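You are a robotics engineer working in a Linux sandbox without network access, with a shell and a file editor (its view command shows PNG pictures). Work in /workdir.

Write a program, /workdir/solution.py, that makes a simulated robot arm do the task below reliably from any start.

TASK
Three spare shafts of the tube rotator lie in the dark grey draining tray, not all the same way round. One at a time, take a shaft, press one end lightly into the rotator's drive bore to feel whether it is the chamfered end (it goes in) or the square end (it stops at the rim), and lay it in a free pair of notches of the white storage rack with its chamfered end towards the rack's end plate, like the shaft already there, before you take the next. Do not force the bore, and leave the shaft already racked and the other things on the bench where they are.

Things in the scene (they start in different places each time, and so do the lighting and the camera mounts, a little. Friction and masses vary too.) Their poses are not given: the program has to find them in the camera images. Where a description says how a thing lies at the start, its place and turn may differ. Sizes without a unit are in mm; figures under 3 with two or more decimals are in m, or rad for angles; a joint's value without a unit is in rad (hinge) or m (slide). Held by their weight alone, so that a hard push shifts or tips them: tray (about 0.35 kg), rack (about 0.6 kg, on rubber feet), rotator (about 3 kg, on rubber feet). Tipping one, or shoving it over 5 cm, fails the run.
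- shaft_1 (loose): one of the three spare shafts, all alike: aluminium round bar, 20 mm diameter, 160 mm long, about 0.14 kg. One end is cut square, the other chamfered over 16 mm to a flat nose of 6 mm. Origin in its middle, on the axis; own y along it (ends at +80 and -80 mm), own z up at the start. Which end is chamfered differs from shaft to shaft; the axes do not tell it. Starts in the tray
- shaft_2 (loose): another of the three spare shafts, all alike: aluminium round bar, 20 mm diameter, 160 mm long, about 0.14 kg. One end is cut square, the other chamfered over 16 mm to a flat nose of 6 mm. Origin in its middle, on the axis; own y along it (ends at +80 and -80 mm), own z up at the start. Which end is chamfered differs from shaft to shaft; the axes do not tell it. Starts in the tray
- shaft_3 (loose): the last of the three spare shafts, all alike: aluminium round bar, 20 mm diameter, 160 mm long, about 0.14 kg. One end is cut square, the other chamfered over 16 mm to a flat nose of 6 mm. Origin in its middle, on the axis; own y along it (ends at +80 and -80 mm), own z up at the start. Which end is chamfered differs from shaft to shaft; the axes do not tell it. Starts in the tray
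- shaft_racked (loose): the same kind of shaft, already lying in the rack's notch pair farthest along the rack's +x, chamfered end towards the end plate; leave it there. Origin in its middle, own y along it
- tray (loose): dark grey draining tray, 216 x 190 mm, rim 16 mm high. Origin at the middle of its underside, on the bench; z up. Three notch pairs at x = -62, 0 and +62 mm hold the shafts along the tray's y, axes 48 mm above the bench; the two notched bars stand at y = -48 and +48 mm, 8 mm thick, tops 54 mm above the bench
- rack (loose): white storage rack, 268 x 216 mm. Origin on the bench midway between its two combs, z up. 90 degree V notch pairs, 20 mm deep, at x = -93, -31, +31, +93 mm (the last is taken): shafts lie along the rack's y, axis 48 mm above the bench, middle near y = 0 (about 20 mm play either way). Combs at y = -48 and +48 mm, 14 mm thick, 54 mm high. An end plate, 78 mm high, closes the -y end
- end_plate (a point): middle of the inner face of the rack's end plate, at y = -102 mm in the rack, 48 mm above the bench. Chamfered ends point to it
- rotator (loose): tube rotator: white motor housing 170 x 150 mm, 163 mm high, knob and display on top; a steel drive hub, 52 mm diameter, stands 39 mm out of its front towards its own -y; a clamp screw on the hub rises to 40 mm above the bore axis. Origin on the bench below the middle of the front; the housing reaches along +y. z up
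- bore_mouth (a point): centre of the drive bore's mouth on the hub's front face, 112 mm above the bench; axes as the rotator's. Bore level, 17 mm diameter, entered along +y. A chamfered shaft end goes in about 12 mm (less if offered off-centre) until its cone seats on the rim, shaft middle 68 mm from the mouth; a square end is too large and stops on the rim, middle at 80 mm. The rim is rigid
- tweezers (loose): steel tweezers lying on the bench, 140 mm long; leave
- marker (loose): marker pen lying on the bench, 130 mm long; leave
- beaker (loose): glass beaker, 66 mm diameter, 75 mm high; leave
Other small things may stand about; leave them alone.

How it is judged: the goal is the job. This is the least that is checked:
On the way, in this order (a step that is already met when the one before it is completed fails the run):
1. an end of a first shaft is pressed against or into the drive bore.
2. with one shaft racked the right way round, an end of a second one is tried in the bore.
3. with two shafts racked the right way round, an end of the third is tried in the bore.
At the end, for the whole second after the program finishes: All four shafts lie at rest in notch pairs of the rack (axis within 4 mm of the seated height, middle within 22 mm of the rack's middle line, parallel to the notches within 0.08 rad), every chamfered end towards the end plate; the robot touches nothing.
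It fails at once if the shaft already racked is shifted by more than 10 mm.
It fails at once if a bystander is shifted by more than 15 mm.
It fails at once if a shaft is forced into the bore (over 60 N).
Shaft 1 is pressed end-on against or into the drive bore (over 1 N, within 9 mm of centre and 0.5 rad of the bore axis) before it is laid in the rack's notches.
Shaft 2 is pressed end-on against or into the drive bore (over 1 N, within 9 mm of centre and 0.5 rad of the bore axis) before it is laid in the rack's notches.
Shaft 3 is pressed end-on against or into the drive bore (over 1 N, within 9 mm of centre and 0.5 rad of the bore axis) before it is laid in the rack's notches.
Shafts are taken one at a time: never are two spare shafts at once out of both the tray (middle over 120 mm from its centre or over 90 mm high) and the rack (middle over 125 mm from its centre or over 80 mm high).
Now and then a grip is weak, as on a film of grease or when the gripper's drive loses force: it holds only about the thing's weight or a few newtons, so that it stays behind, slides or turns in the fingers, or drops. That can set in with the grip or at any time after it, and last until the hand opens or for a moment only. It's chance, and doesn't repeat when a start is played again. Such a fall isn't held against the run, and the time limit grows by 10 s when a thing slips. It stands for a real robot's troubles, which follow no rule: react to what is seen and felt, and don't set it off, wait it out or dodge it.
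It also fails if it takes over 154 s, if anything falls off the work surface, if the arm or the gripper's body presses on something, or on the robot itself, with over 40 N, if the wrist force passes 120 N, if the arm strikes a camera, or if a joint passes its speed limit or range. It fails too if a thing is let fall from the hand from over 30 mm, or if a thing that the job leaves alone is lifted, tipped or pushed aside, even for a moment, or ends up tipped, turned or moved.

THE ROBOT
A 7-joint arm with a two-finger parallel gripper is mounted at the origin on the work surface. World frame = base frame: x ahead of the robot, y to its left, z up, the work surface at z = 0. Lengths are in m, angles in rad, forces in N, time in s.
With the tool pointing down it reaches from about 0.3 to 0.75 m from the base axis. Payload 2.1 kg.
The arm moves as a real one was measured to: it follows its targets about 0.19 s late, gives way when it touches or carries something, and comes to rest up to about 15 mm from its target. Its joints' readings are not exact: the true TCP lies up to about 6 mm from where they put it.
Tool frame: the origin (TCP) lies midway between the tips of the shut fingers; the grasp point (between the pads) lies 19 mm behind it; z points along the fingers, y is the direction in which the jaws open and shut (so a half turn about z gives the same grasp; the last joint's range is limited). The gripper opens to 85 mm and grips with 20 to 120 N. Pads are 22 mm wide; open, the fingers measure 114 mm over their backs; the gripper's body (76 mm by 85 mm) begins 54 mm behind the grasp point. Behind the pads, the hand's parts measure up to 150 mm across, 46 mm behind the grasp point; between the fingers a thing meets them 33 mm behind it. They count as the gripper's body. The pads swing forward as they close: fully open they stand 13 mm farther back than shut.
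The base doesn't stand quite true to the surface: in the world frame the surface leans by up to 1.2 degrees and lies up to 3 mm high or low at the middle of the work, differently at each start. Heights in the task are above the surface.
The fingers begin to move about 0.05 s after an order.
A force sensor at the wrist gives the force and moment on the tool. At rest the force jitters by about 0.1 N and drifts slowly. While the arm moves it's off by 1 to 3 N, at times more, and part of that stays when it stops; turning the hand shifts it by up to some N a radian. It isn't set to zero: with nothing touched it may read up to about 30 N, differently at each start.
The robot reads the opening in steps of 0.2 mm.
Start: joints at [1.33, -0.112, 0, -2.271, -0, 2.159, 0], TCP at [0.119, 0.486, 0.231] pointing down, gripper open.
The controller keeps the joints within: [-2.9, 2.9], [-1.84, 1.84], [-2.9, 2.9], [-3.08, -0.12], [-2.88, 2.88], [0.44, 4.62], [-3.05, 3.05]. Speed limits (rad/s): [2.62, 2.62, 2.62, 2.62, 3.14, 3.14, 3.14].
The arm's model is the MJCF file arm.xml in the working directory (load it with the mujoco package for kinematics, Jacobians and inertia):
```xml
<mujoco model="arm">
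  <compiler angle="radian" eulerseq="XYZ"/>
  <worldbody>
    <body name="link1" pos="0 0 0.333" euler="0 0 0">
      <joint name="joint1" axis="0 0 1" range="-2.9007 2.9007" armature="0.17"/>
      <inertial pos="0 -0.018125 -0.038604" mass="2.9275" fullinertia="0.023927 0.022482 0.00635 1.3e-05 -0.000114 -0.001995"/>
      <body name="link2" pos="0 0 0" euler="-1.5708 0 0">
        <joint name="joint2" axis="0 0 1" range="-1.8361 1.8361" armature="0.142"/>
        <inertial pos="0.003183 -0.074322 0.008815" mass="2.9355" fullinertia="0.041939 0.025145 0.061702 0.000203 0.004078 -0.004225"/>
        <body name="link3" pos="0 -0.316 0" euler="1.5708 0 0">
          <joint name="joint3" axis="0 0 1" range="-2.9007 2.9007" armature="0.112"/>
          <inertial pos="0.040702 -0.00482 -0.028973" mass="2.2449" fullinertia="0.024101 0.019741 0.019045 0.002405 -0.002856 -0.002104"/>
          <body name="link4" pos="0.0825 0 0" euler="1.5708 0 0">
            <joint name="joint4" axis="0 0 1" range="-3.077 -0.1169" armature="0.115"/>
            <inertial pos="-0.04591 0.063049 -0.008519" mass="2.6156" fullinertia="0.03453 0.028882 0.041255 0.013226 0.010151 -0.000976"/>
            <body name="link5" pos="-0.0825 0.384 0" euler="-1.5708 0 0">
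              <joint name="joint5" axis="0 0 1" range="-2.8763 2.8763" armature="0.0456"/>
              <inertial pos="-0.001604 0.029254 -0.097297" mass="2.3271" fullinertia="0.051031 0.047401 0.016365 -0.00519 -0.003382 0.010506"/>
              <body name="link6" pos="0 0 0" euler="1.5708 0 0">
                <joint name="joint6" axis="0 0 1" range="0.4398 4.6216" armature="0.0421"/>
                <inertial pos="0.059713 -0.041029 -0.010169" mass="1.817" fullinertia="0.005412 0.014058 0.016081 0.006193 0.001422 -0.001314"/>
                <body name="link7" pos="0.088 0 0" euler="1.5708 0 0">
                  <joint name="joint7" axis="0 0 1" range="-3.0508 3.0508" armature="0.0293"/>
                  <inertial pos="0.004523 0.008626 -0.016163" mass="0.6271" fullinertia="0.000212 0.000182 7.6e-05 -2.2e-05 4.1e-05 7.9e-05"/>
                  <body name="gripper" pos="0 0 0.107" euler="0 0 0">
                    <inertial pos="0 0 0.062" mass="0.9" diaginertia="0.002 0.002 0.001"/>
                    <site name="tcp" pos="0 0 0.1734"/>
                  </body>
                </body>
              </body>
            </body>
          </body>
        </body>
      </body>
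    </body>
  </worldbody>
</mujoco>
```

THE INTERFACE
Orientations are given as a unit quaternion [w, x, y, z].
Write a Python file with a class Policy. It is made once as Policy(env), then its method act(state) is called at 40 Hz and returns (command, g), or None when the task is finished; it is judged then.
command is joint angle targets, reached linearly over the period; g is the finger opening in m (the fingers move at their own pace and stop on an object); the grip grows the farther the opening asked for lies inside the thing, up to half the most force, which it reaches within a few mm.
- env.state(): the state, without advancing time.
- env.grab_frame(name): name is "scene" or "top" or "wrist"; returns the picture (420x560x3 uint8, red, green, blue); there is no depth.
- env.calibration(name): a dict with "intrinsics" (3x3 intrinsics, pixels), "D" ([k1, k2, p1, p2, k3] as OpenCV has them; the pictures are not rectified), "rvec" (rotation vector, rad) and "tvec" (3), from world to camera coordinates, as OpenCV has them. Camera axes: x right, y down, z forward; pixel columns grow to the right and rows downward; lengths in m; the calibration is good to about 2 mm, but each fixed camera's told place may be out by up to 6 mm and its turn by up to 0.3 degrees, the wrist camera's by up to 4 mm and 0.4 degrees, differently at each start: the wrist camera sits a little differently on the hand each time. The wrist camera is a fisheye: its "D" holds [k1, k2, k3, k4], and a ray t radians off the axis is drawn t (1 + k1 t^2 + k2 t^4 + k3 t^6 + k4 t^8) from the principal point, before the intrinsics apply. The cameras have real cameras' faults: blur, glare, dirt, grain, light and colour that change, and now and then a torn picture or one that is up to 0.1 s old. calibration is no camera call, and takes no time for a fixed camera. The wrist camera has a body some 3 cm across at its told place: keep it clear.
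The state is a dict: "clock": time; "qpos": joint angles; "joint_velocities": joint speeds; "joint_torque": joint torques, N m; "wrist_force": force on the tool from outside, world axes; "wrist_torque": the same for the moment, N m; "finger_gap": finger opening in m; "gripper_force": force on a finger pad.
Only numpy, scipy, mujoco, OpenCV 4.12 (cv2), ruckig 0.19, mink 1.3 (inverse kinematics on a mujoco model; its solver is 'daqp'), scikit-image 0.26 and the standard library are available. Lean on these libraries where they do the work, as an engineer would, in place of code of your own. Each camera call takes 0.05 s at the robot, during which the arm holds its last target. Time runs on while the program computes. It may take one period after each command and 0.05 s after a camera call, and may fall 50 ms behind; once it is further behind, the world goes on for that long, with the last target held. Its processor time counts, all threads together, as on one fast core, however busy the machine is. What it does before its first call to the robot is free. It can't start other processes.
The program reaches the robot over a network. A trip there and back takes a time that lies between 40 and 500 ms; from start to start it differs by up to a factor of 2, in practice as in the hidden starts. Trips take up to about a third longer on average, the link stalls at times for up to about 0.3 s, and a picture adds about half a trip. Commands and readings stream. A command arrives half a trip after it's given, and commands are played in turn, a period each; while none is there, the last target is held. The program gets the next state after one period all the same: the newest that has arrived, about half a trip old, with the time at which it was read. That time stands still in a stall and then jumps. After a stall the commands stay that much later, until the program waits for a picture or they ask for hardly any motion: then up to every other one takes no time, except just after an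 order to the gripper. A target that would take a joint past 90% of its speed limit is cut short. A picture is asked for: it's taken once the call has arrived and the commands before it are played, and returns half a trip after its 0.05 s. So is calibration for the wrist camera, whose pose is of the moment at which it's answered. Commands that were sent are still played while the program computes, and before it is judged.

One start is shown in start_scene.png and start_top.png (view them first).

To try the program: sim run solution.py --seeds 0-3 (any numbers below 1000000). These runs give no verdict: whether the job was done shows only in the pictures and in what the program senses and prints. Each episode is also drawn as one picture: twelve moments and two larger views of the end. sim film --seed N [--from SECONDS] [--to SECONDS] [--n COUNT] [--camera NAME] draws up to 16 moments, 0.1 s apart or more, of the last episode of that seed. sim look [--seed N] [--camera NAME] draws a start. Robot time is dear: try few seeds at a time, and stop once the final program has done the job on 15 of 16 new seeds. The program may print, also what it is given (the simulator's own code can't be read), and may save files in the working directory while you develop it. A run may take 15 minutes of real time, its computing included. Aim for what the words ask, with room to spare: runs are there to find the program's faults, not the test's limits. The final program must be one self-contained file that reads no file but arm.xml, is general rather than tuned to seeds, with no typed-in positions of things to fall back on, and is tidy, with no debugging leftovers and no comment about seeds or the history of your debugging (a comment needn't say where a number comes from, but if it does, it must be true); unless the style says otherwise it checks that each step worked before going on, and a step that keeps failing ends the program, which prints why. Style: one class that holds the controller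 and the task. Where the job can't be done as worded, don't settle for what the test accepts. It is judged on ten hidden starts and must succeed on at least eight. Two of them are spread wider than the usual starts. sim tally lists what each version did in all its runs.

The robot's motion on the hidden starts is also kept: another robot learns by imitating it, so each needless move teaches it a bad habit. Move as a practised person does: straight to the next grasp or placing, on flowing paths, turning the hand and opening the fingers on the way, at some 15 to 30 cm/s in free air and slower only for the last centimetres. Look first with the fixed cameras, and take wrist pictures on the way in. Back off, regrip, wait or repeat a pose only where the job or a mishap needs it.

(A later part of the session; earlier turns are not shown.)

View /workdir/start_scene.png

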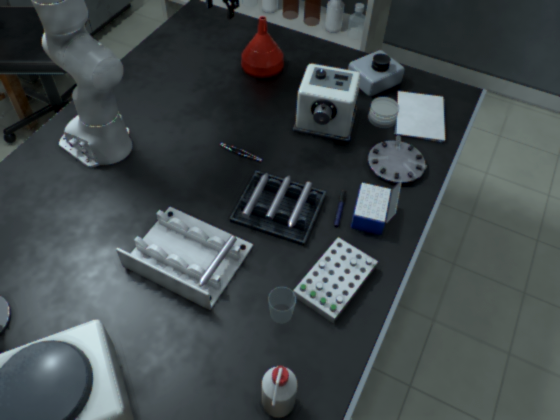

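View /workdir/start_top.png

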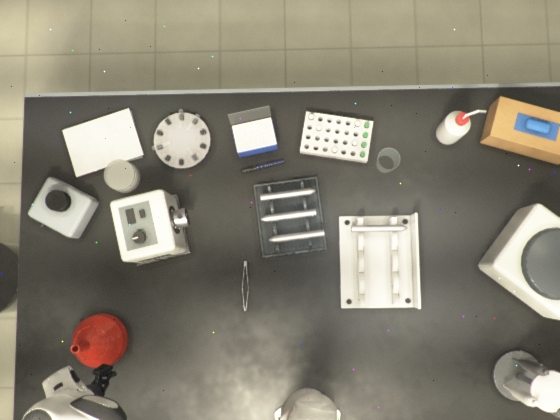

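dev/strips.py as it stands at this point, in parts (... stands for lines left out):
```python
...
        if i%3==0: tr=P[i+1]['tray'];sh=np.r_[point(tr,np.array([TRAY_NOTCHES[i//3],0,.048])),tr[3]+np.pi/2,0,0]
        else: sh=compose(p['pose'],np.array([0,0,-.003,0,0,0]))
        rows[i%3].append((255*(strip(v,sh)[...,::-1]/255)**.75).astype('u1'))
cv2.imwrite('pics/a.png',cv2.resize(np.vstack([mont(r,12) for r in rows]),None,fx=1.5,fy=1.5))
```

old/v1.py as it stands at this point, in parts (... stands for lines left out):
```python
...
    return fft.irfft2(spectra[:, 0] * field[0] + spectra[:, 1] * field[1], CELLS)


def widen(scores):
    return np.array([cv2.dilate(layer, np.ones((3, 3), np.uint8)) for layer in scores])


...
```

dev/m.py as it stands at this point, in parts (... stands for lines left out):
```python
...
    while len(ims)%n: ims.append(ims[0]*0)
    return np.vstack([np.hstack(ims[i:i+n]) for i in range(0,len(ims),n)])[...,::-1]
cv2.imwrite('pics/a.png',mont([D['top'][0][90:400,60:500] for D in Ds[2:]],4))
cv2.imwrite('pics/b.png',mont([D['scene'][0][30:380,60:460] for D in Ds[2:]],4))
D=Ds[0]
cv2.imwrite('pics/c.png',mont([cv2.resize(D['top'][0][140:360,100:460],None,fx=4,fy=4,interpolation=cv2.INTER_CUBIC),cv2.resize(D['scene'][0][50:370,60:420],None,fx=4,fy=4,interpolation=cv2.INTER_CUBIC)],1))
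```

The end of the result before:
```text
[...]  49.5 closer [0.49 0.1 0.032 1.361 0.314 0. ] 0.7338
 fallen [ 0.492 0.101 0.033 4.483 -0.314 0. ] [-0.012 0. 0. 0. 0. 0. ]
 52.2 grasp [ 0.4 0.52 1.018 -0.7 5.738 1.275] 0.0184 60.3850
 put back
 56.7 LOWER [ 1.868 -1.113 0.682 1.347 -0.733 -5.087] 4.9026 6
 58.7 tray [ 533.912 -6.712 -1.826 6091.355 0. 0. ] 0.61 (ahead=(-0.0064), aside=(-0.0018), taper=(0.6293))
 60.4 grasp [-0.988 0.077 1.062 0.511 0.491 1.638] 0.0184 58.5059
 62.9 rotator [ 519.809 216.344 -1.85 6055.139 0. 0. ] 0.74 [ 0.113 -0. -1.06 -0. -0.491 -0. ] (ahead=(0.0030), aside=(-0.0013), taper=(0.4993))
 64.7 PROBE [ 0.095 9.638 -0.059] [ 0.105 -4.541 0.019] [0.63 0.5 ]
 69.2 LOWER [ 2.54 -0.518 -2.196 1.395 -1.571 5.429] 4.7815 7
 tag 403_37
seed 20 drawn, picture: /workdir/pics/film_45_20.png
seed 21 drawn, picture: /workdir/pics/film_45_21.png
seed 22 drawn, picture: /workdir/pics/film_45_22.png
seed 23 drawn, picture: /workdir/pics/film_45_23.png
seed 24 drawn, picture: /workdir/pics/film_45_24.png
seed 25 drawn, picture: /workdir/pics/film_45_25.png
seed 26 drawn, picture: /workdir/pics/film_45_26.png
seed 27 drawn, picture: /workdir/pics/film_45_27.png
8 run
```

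View /workdir/pics/film_45_20.png

View /workdir/pics/film_45_23.png

```bash
cd /workdir; cat > dev/rec.py.add <<'E'
E
cat > dev/strips.py <<'E'
from lib import *
def strip(v,sh):
    s=np.arange(.125,.02,-.0005);w=np.arange(-.025,.0251,.0005);ax=turn(sh)[:,0]
    side=unit(np.cross(v.eye-sh[:3],ax))
    return sample(v.im,project(v,sh[:3]+s[:,None,None]*ax-w[:,None]*side))
def cases(files):
  for f in files:
    D=pickle.load(open(f,'rb'));P=[p for p in D['pics'] if p['kind']=='wrist']
    for a,b in zip(P,P[1:]):
        if a['held'] is None and b['held'] is not None and abs(a['pose'][2]-.123)<.015 and np.linalg.norm(b['pose'][:2]-b['rotator'][:2])<.22:
            tr=b['tray'];x=(turn(tr).T@(a['pose'][:3]-tr[:3]))[0];x=round(x/.062)*.062
            yield f,V(a),np.r_[point(tr,np.array([x,0,.048])),tr[3]+np.pi/2,0,0],V(b),compose(b['pose'],b['held'])
if __name__=='__main__':
  ims=[]
  for f,va,sa,vb,sb in cases(sys.argv[1:]):
    col=[]
    for v,sh in((va,sa),(vb,sb)):
        im=(255*(strip(v,sh)[...,::-1]/255)**.75).astype('u1');e=read_end(v,sh,.04)
        if e:
            y=int((.045-e.ahead)*2000);c=int(50-e.aside*2000);cv2.line(im,(c-30,y),(c-20,y),(0,0,255));cv2.line(im,(c+30,y),(c+20,y),(0,0,255));cv2.putText(im,'%.2f %.1f'%(e.taper,e.ahead*1e3),(2,12),0,.45,(0,255,255))
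        col.append(im[:170])
    cv2.putText(col[0],f[7:-4],(2,28),0,.4,(0,255,0));ims.append(np.vstack(col))
  cv2.imwrite('pics/a.png',cv2.resize(mont(ims,14),None,fx=1.4,fy=1.4))
E
python dev/strips.py data/r_*
```

View /workdir/pics/a.png

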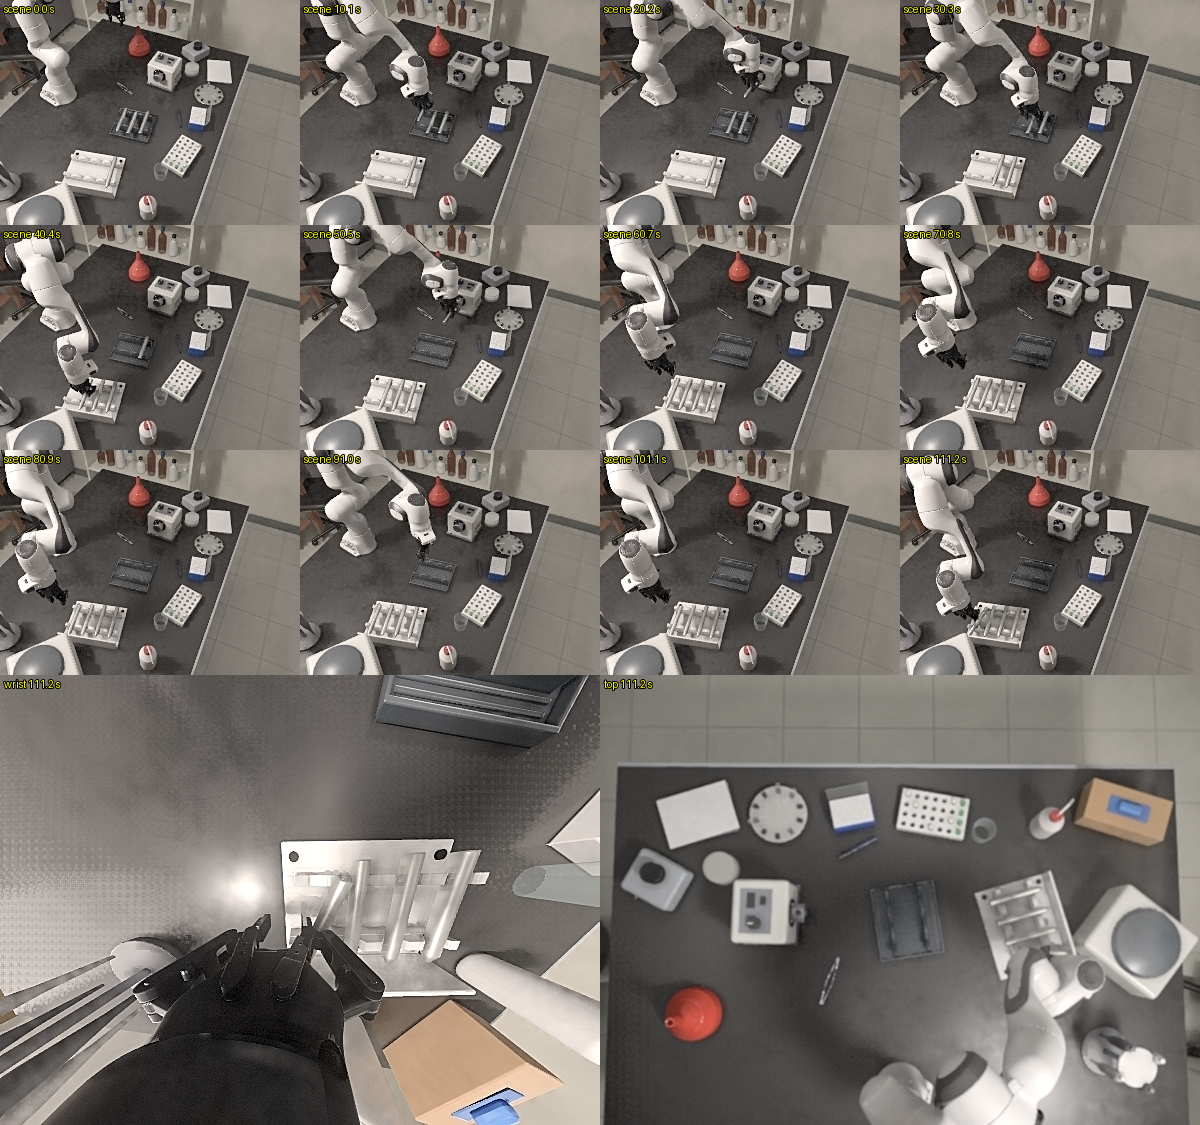

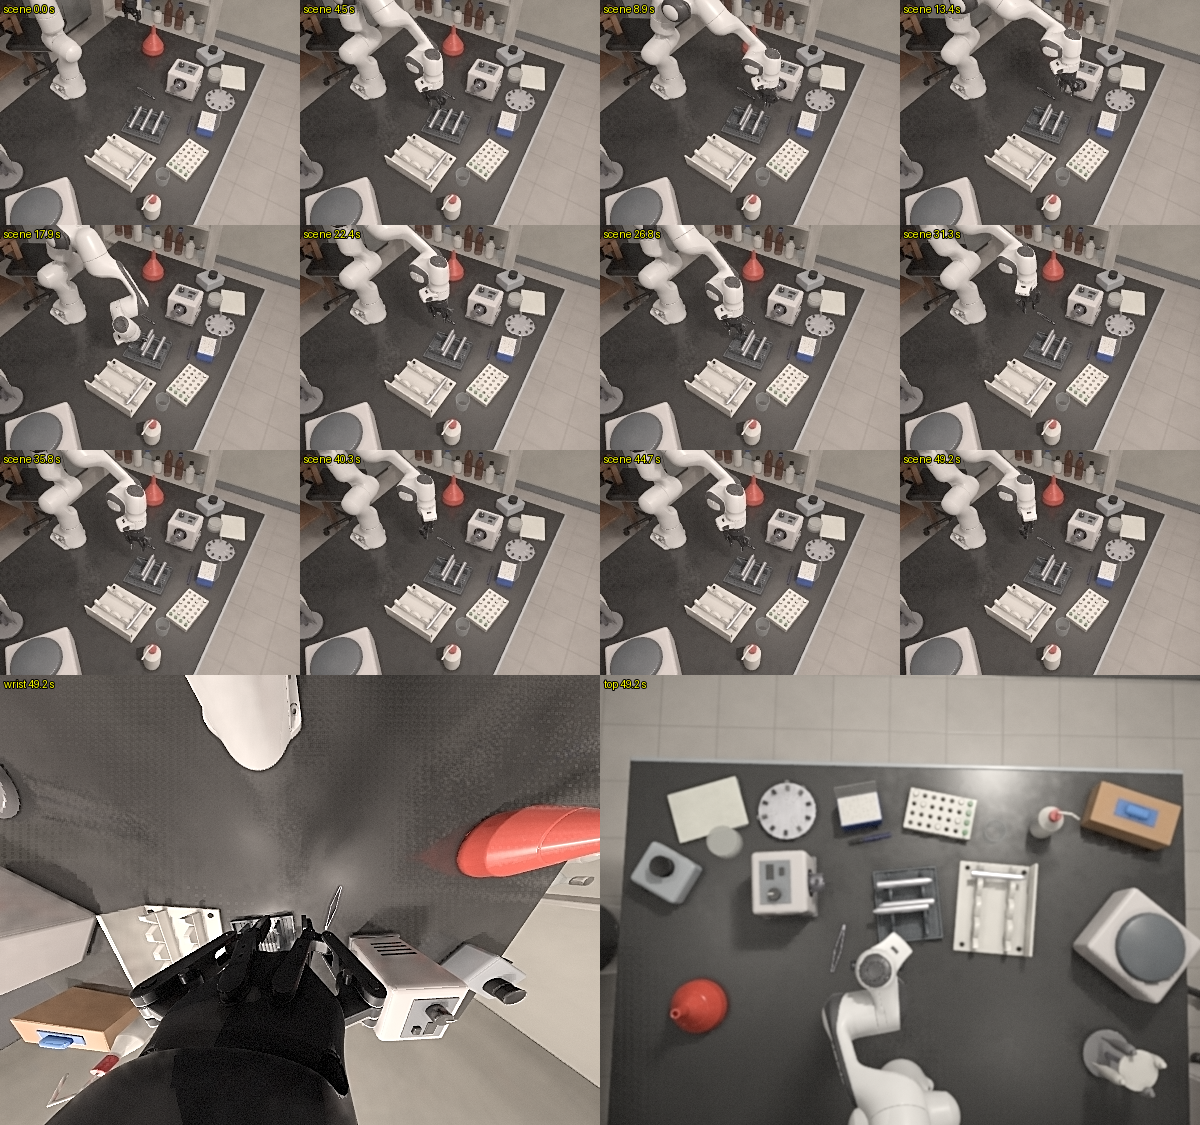

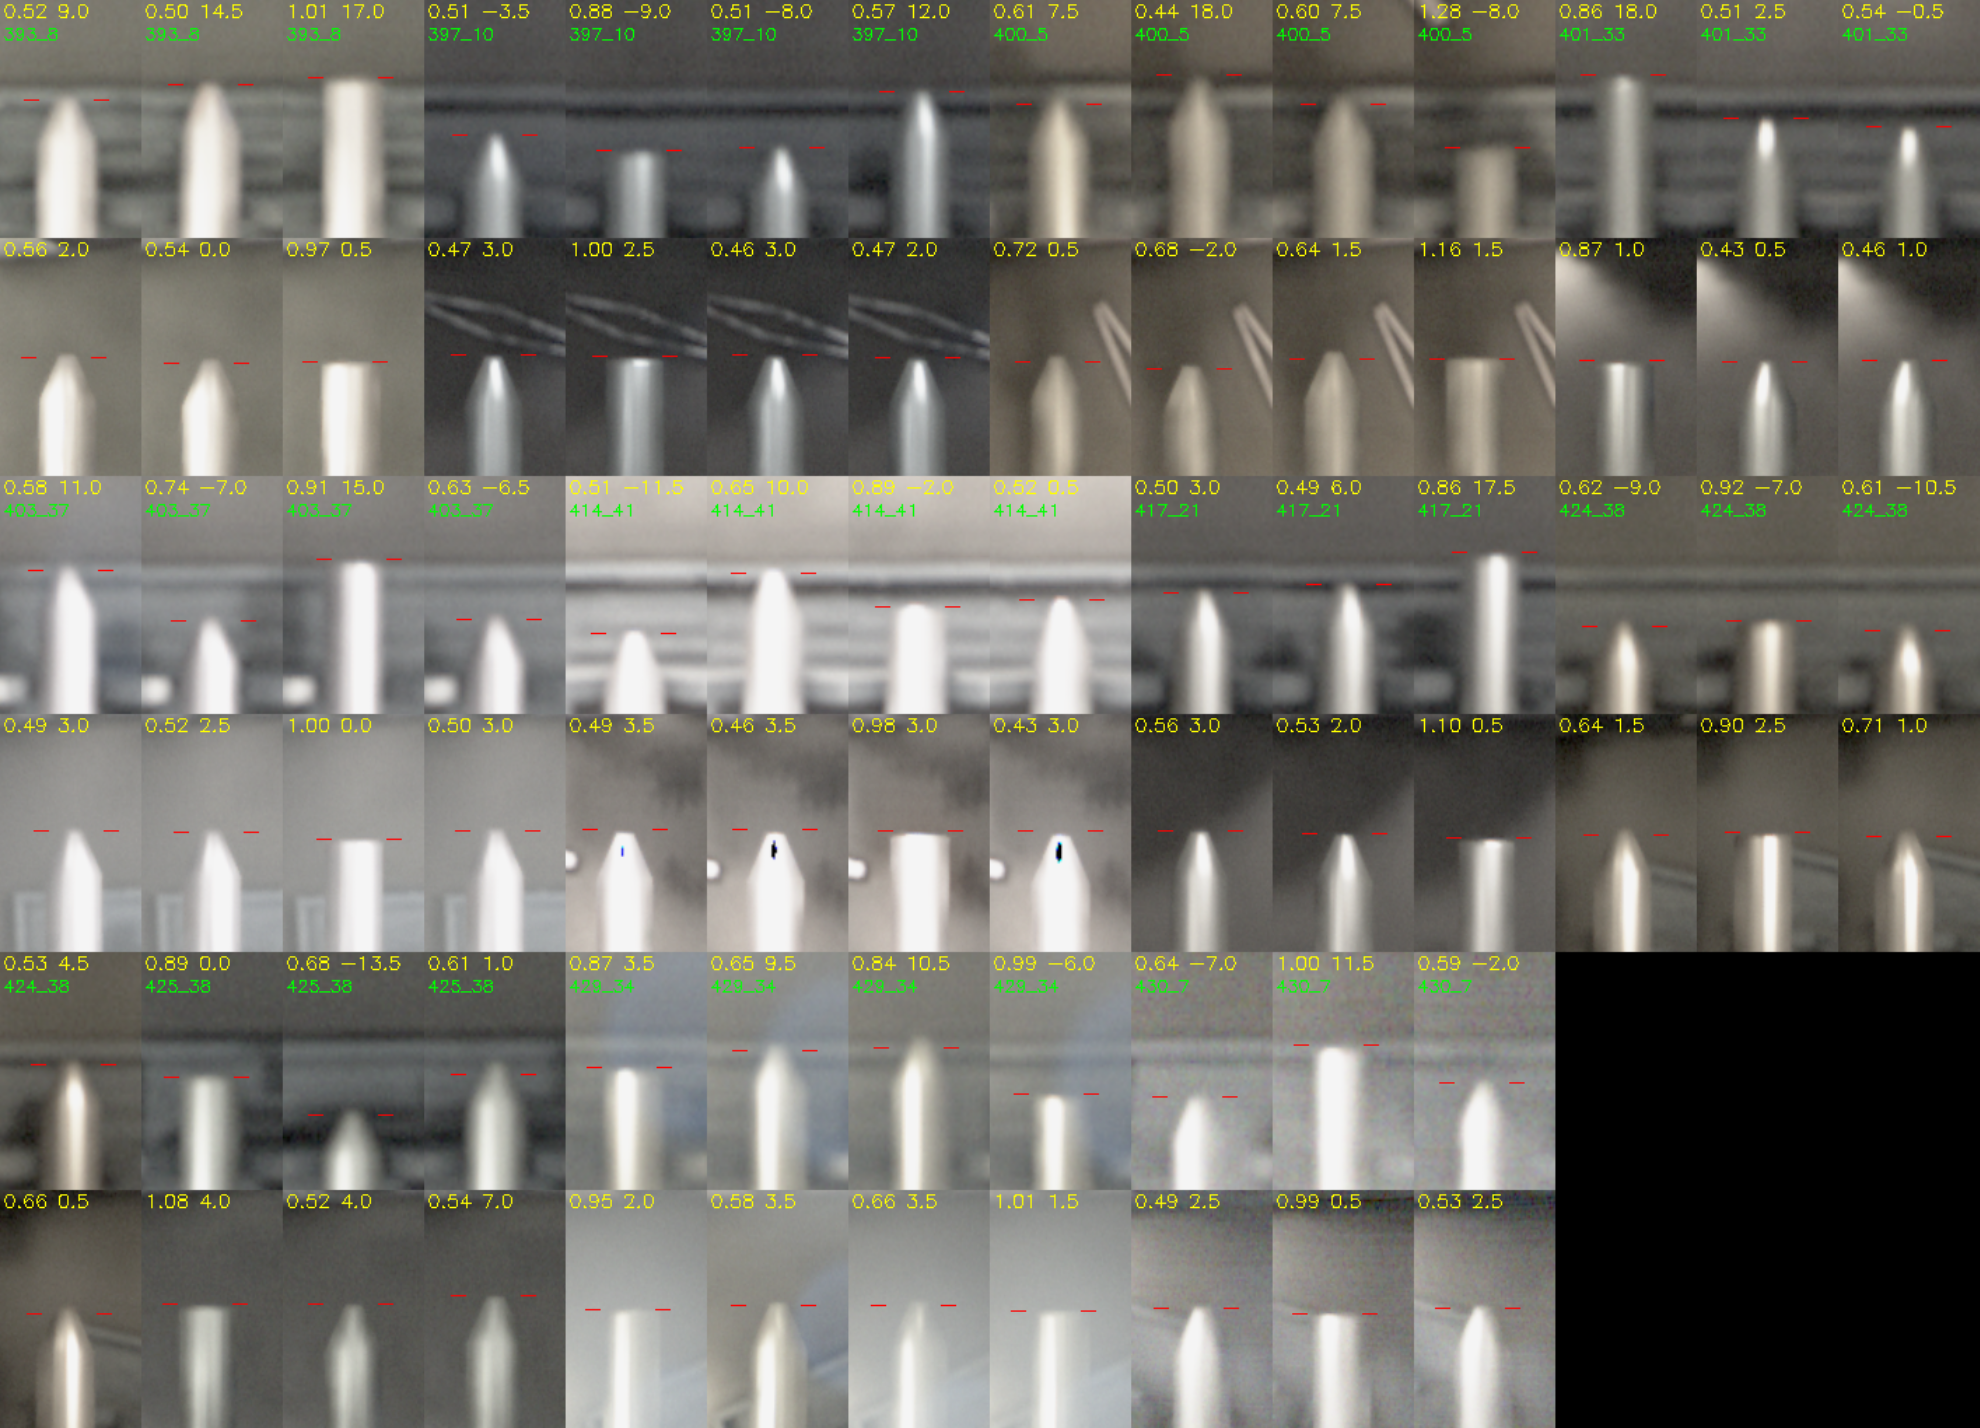

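```bash
cd /workdir; python - <<'E'
import sys;sys.path.insert(0,'dev')
from sub import sub
s=open('dev/part1.py').read()
a=s.index('def read_end');b=s.index('# ---------------------------------------------------------------------------------------------\n# Searching')
s=s[:a]+'''def read_end(view, shaft, reach):
    """Measure the front end of a shaft against a dark ground; None if there is no shaft.

    Gives how far the tip lies `ahead` of and `aside` from where the pose puts it, whether the ground
    about it is `plain`, and its `taper`: the width just behind the tip over that of the body.
    """
    along, across = np.arange(0.026, HALF_LENGTH + reach, 0.0005), np.linspace(-0.030, 0.030, 121)
    axis = turn(shaft) @ X
    side = unit(np.cross(view.eye - shaft[:3], axis))
    strip = sample(view.grey, project(view, shaft[:3] + along[:, None, None] * axis + across[:, None] * side))
    core, span = np.abs(across) < 0.0062, np.abs(across) < 0.0162
    smooth = ndimage.uniform_filter1d(strip, 7, axis=1)
    beside = np.maximum(*(smooth[:, np.searchsorted(across, offset)] for offset in (-0.017, 0.017)))
    ridge = smooth[:, core].max(axis=1) - beside
    contrast = np.median(ridge[:40])
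    if contrast < 1.0:
        return None
    tip = np.argmax(np.cumsum(np.minimum(ridge / contrast, 1) - 0.24))
    if not 40 <= tip < len(along) - 1:
        return None
    grounds = [np.percentile(strip[:, s * across > 0.015], 40, axis=1) for s in (-1, 1)]
    excess = strip - np.linspace(*grounds, len(across)).T

    def section(first, last):
        profile = excess[max(tip - first, 0):tip - last].mean(axis=0)
        cover = np.clip((profile / max(profile[core].max(), 0.1) - 0.15) / 0.45, 0, 1) * span
        return cover.sum(), cover @ across / max(cover.sum(), 1)

    (nose, nose_middle), (body, body_middle) = section(11, 3), section(56, 34)
    clutter = np.ptp(beside[tip - 24:tip + 8])
    return SimpleNamespace(ahead=along[tip] - HALF_LENGTH, aside=(nose_middle + body_middle) / 2,
                           plain=clutter < 0.35 * contrast, taper=nose / max(body, 1))


def without(view, bars):
    """The view with the given bars, pairs of ends and a radius, blanked out."""
    clear = view.clear.copy()
    for *ends, radius in bars:
        ball = np.vstack([np.eye(3), -np.eye(3), unit(grid((1, 1, 1), 1))]) * radius
        pixels = project(view, np.vstack([end + ball for end in ends]))
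        cv2.fillConvexPoly(clear, cv2.convexHull(pixels.round().astype(np.int32)), 0)
    return SimpleNamespace(**{**vars(view), "clear": clear, "edges": view.edges * clear[..., None]})


def as_bar(shaft, radius):
    return point(shaft, -HALF_LENGTH * X), point(shaft, HALF_LENGTH * X), radius


def match_shaft(view, guess):
    """The best match for a loose shaft near a guess: its pose, its edge model and the score."""
    shifts, matches = grid((0.042, 0.030, 0), 0.002), []
    for yaw in np.radians(np.arange(-15, 16, 2.5)):
        pose = guess + [0, 0, 0, yaw, 0, 0]
        moves = shifts @ turn(pose * [1, 1, 1, 1, 0, 0]).T
        for model in (BRIGHT_SHAFT, DARK_SHAFT):
            scores = scan(view, placed(model, pose), moves)
            matches.append((shifted(pose, moves[np.argmax(scores)]), model, scores.max()))
    return max(matches, key=lambda match: match[2])


'''+s[b:]
s=s.replace("np.vstack([np.eye(3), -np.eye(3), unit(grid((1, 1, 1), 1))]) * radius","radius * unit(grid((1, 1, 1), 1))")
a=s.index('SHAFT_PLAN = ');b=s.index('SHAFT_FLANKS')
s=s[:a]+'''BRIGHT_SHAFT = loose_shaft(0.0075, 1)       # on a dark ground only its bright back shows
DARK_SHAFT = loose_shaft(RADIUS, -1)        # on the white rack its flanks do
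'''+s[b:]
s=s.replace('''def rotator_models''','''def loose_shaft(radius, contrast):
    """A shaft along x, either way round."""
    ends = [line((s * 0.079, -0.003, 0), (s * 0.079, 0.003, 0), s * X, contrast, step=0.001) for s in (1, -1)]
    return np.vstack([rod(-0.070 * X, 0.070 * X, radius, contrast, 0.005), *ends])


def rotator_models''')
s=s.replace('''    seen[np.flatnonzero(seen)[1::2]] = len(shifts) < 500
''','''    if len(shifts) > 500:
        seen[1::2] = False
''')
open('dev/part1.py','w').write(s)

s=open('dev/part2.py').read()
s=s.replace('plan_spectra(SHAFT_PLAN','plan_spectra(BRIGHT_SHAFT')
a=s.index('    def spot_shaft');b=s.index('    def best_grip')
s=s[:a]+'''    def accounted_for(self, place):
        """Is this one of the other shafts, or something already found not to be a shaft?"""
        for other in self.other_shafts() + self.not_shafts:
            x, y, _, yaw, _, _ = relative(other * [1, 1, 1, 1, 0, 0], place)
            if abs(x) < 0.1 and abs(y) < 0.013 and abs(wrap(yaw, np.pi)) < 0.25:
                return True
        return False

    def spot_shaft(self, wrist):
        """The likeliest place of a shaft that was not there at the start, and how good a match it is."""
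        self.kinematics(self.state["qpos"])
        joints = np.vstack([self.data.xpos[1:], self.data.site_xpos])
        arm = [(a, b, 0.08) for a, b in zip(joints, joints[1:])]
        views, earlier = [], []
        for name, first in zip(("top", "scene"), self.first_views):
            seen, _ = fit(first, self.tray_model, self.tray, (0.02, 0.02, 0, 0.05, 0, 0), (0.024, 0.024, 0))
            view = without(self.fixed_view(name), arm)
            view.eye = first.eye = first.eye + (self.tray - seen)[:3]
            views.append(view)
            earlier.append(first)
        yaws, spectra = self.templates["shaft"]
        on_rack = (np.abs((BENCH - self.rack[:2]) @ turn(self.rack)[:2, :2]) < RACK_SIZE).all(axis=-1)
        best = None, 0.0
        for height in self.tray[2] + np.array([0.012, 0.055]):
            scores = np.array([plan_scores(view, spectra, height) for view in (*views, wrist, *earlier)])
            scores = np.where(on_rack, np.abs(scores), scores)
            before = [np.maximum(widen(layer), 0) for layer in scores[3:]]
            before.append(np.maximum(*before))
            score = sum(widen(np.maximum(now - then, 0)) for now, then in zip(scores, before))
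            for place, match in best_places(score, yaws, 8):
                shaft = self.rested(place)
                match *= 1 - min(abs(shaft[2] - height) / 0.1, 1)
                if match > best[1] and not self.accounted_for(shaft):
                    best = shaft, match
        return best

    def measure_fallen(self, view, guess):
        """The pose of a shaft that lies near a guess, or None."""
        view = without(view, [as_bar(shaft, 0.008) for shaft in self.other_shafts()])
        shaft, model, match = match_shaft(view, guess * [1, 1, 1, 1, 0, 0])
        print('%.1f closer' % self.state['clock'], shaft, match, model[0, 10])  #D
        if match < 0.45:
            return None
        for _ in range(2):
            shaft, _ = fit(view, model, self.rested(shaft), (0.005, 0.005, 0, 0.05, 0, 0), (0.012, 0.006, 0), 0.001)
        return None if self.accounted_for(shaft) else self.rested(shaft)

'''+s[b:]
a=s.index('    def pick_up_fallen');b=s.index('        grip = self.best_grip(shaft)')
s=s[:a]+'''    def hand_over(self, shaft, height):
        """A hand pose from which the wrist camera sees the whole of a shaft."""
        return self.hand_for(shaft * [1, 1, 0, 1, 0, 0], np.array([0.06, 0, -height, 0, 0, 0]))

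    def awkwardness(self, shaft):
        hand = self.hand_for(shaft, np.zeros(6))
        return abs(hand[3] - self.pose[3]) + 10 * self.near_rotator(point(hand, 0.08 * X), 0.03)

    def pick_up_fallen(self):
        """Search the bench for the missing shaft and take it; True if it is then held."""
        if self.lost_at is None:
            self.lost_at = self.pose
        self.opening = OPEN
        yield from self.follow(self.route(self.hand_over(self.lost_at, OVER_ROTATOR)))
        wrist = yield from self.wrist_view()
        guess, match = self.spot_shaft(wrist)
        print('%.1f spotted' % self.state['clock'], guess, match)  #D
        if match < 0.3:
            self.lost_at = np.r_[self.at_bore(0)[:3], self.pose[3:]]     # look from elsewhere next time
            return False
        guess = min((self.rested(guess + [0, 0, 0, half, 0, 0]) for half in (0, np.pi)), key=self.awkwardness)
        over = self.hand_over(guess, OVER_ROTATOR)
        if np.linalg.norm((over - self.pose)[:2]) > 0.06 or abs(over[3] - self.pose[3]) > 0.6:
            yield from self.follow(self.route(over))
            wrist = yield from self.wrist_view()
        shaft = self.measure_fallen(wrist, guess)
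        if shaft is None:
            self.not_shafts.append(guess)
            return False
        self.lost_at = shaft
'''+s[b:]
open('dev/part2.py','w').write(s)
sub('dev/part1.py',
('''    """Poses at the highest separate peaks of plan scores."""''','''    """Poses at the highest separate peaks of plan scores, each with its score."""'''),
('''        places.append(np.r_[BENCH[i, j], 0, yaws[np.argmax(scores[:, i, j])], 0, 0])
        best[max(i - 5, 0):i + 6, max(j - 5, 0):j + 6] = -np.inf''','''        places.append((np.r_[BENCH[i, j], 0, yaws[np.argmax(scores[:, i, j])], 0, 0], best[i, j]))
        best[max(i - 3, 0):i + 4, max(j - 3, 0):j + 4] = -np.inf'''),
('for place in best_places(scores, yaws, 3)','for place, _ in best_places(scores, yaws, 4)'),
('''def widen(scores, cells=3):
    return np.array([cv2.dilate(layer, np.ones((cells, cells), np.uint8)) for layer in scores])''','''def widen(scores):
    return np.array([cv2.dilate(layer, np.ones((3, 3), np.uint8)) for layer in scores])'''),
('TRAY_RIM = tray_rim()\n','TRAY_RIM = tray_rim()\nFULL_TRAY = np.vstack([TRAY_RIM, tray_shafts(TRAY_NOTCHES)])\n'))
sub('dev/part2.py',
('self.tray_model','FULL_TRAY'),('np.vstack([tray_shafts(TRAY_NOTCHES), TRAY_RIM])','FULL_TRAY'),
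('''        self.waiting =''','''        self.not_shafts = []                # places where a fallen shaft was looked for in vain
        self.waiting ='''),
('''            if end and not self.hub_seen:
''','''            if end and (abs(end.aside) > 0.003 or not self.hub_seen):
'''),
('''                end.aside = 0.0
''',''),
('''        # Things on the bench beyond the tip can make the shaft look longer, never shorter.
        if end and not -0.005 < end.ahead < 0.016:
            self.held[0] += end.ahead
            return False
        if end and end.ahead < 0.004:
            self.held[0] += end.ahead / 2
            self.tapers.append(end.taper)
        return not self.slipping()
''','''        # Things on the bench about the tip can make the shaft look longer, never shorter.
        if end and (end.plain or end.ahead < 0.003):
            self.held[0] += end.ahead
            self.tapers.append(end.taper)
            if not -0.005 < end.ahead < 0.010:
                return False
        return not self.slipping()
'''),
('''            taper = np.mean(self.tapers)
            if depth is not None and (taper < 0.72 if depth > WENT_IN else taper > 0.76):
''','''            if depth is not None and (depth > WENT_IN) == (np.mean(self.tapers) < POINTED):
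'''),
('np.mean(self.tapers) > 0.68','np.mean(self.tapers) > POINTED - 0.05'),
('TOUCH = 2.2 ','POINTED = 0.77                  # taper below which an end looks chamfered\nTOUCH = 2.2 '),
('PROBE_PUSH = 0.0115','PROBE_PUSH = 0.0125'),('0.005, 0.0165 ','0.0055, 0.018 '),
('(0, 0.003, 0), 0.0005','(0, 0.005, 0), 0.0005'),
('fit(without(view, shafts), RACK, np.r_[self.rack[:2], self.tray[2], self.rack[3:]],','fit(without(view, [as_bar(shaft, 0.013) for shaft in shafts]), RACK,\n                                np.r_[self.rack[:2], self.tray[2], self.rack[3:]],'),
)
s=open('dev/part2.py').read()
a=s.index('    def lay(');b=s.index('    # ----- fetching')
s=s[:a]+'''    def above_slot(self, slot, flipped):
        seat = self.seat(self.rack, slot, flipped)
        return self.hand_for(shifted(seat, (CARRY_HEIGHT - SEAT_HEIGHT) * Z), np.zeros(6))

    def lay(self, slot, flipped):
        """Lay the held shaft in a pair of rack notches; True if it ends up seated there."""
        back = -0.045 * turn(self.rotator) @ Y
        for attempt in range(2):
            if attempt or not self.rack_seen:
                if (yield from self.follow(self.route(self.above_slot(slot, flipped), back=back), self.dropped)):
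                    yield from self.look_at_rack()
                back = None
            if self.dropped():
                break
            height = yield from self.lower_into(self.seat(self.rack, slot, flipped), back)
            if height is None:
                break
            if abs(height) < 0.007:
                yield from self.release()
                return True
            back = None
        # It sits askew in the grip or has been lost. Let go over the notches, it may well have seated itself.
        where = self.pose if self.lost_at is None else self.lost_at
        yield from self.release()
        offset = where - self.above_slot(slot, flipped)
        if np.linalg.norm(offset[:2]) < 0.03 and abs(offset[3]) < 0.3:
            yield from self.follow(self.route(self.hand_over(self.seat(self.rack, slot, flipped), OVER_ROTATOR)))
            view = yield from self.look_at_rack()
            seat = self.seat(self.rack, slot, flipped)
            shaft = self.measure_fallen(view, seat)
            if shaft is not None and (np.abs(relative(seat, shaft)[[0, 1, 3]]) < (0.016, 0.005, 0.05)).all():
                self.lost_at = None
                return True
        self.lost_at = where
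        return False

'''+s[b:]
open('dev/part2.py','w').write(s)
sub('dev/part2.py',
('''        path = self.route(shifted(goal, -0.005 * Z), 0.014, back)
''','''        path = self.route(shifted(goal, -0.005 * Z), 0.014, back)
        self.push = WEIGHT * Z
'''),
('''            yield from self.follow(path, self.dropped, push=-0.5 * Z)
            yield from self.settle()
''','''            if (yield from self.follow(path, self.dropped, push=-0.5 * Z)):
                yield from self.settle()
'''),
('''            yield from self.follow(path, self.dropped, push=WEIGHT * Z + PROBE_PUSH * axis)
            yield from self.settle()
''','''            if (yield from self.follow(path, self.dropped, push=WEIGHT * Z + PROBE_PUSH * axis)):
                yield from self.settle()
'''))
E
sh dev/build.sh; python dev/strips.py data/r_*; cat > dev/ts.py <<'E'
from lib import *
ims=[]
for t,waiting,filled in [('425_38',[],[.093,.031,-.031]),('414_24',[0,.062],[.093]),('424_38',[.062],[.093,.031]),('397_10',[],[.093,.031,-.031]),('400_5',[0,.062],[.093]),('403_37',[],[.093,.031,-.031]),('429_34',[],[.093,.031,-.031])]:
    D=load(t);P=S.Policy(None);p=D['pics'];P.level=D['level'];P.model.body_quat[1]=Rotation.from_matrix(P.level).as_quat(scalar_first=True)
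    P.first_views=[V(p[0]),V(p[1])];P.waiting=waiting;P.filled=filled
    for i in [i for i in range(3,len(p)) if p[i]['kind']=='top'][:2]:
        w=p[i-1];P.tray,P.rack,P.rotator,P.state,P.pose=w['tray'],w['rack'],w['rotator'],w['st'],w['pose']
        P.fixed_view=lambda n:V(p[i+(n=='scene')]);t0=time.process_time();g,m=P.spot_shaft(V(w));t1=time.process_time()
        c=V(p[i+2]);g2=g.copy();s=P.measure_fallen(c,g);print(t,g*1e3,m,None if s is None else s*1e3,match_shaft(without(c,[as_bar(x,.008) for x in P.other_shafts()]),g*[1,1,1,1,0,0])[2],t1-t0,time.process_time()-t1)
        ims+=[over(V(p[i]),[placed(BRIGHT_SHAFT,g)],1)[100:400,130:500],over(c,[placed(DARK_SHAFT,s)] if s is not None else [],1.5)[140:440,235:605]]
cv2.imwrite('pics/b.png',mont(ims,4))
E
OMP_NUM_THREADS=1 python dev/ts.py
```

View /workdir/pics/a.png

View /workdir/pics/b.png

```text
425_38 [ 395.   -390.     63.35 1780.24   17.45    0.  ] 0.7373660415287011 [ 364.69 -363.18   62.75 1867.42   17.45    0.  ] 0.9846562995441657 0.25406924 0.04357352000000003
425_38 [ 435.   -370.     63.63 1780.24    0.      0.  ] 0.5141156387329101 None 0.35166813112915274 0.19002914000000004 0.18090550999999988
414_24 [ 495.      5.     68.92 1780.24  -17.45    0.  ] 0.9508284454670648 [ 496.97    2.37   67.65 1710.54    0.      0.  ] 0.5314956999729479 0.20557827000000017 0.16648322999999987
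414_24 [ 595.     10.     67.73 1675.52    0.      0.  ] 1.3252998150668487 None 0.0 0.18560401000000004 0.01523682000000015
424_38 [315.   230.    11.5  314.16   0.     0.  ] 0.6226444494724274 None 0.14053190409443128 0.18867498000000005 0.1851017399999999
397_10 [ 355.     65.      5.76 1151.92    0.      0.  ] 1.8450957345962524 [ 353.71   55.55    5.76 1192.23    0.      0.  ] 0.9288910956733204 0.20389719999999967 0.23020489
400_5 [380.    45.    10.04 104.72   0.     0.  ] 0.6078620433807373 None 0.14422781462363626 0.23494850999999972 0.22764962000000022
403_37 [ 535.   -280.     62.17 1466.08    0.      0.  ] 0.739395068883896 None 0.4938196604474626 0.24221567899999963 0.19113391000000002
429_34 [ 285.   -120.      7.08 2199.11    0.      0.  ] 1.3619893503189087 [ 285.8  -121.56    7.08 2146.17    0.      0.  ] 0.9541918607163433 0.22142540000000022 0.19948226999999985
```

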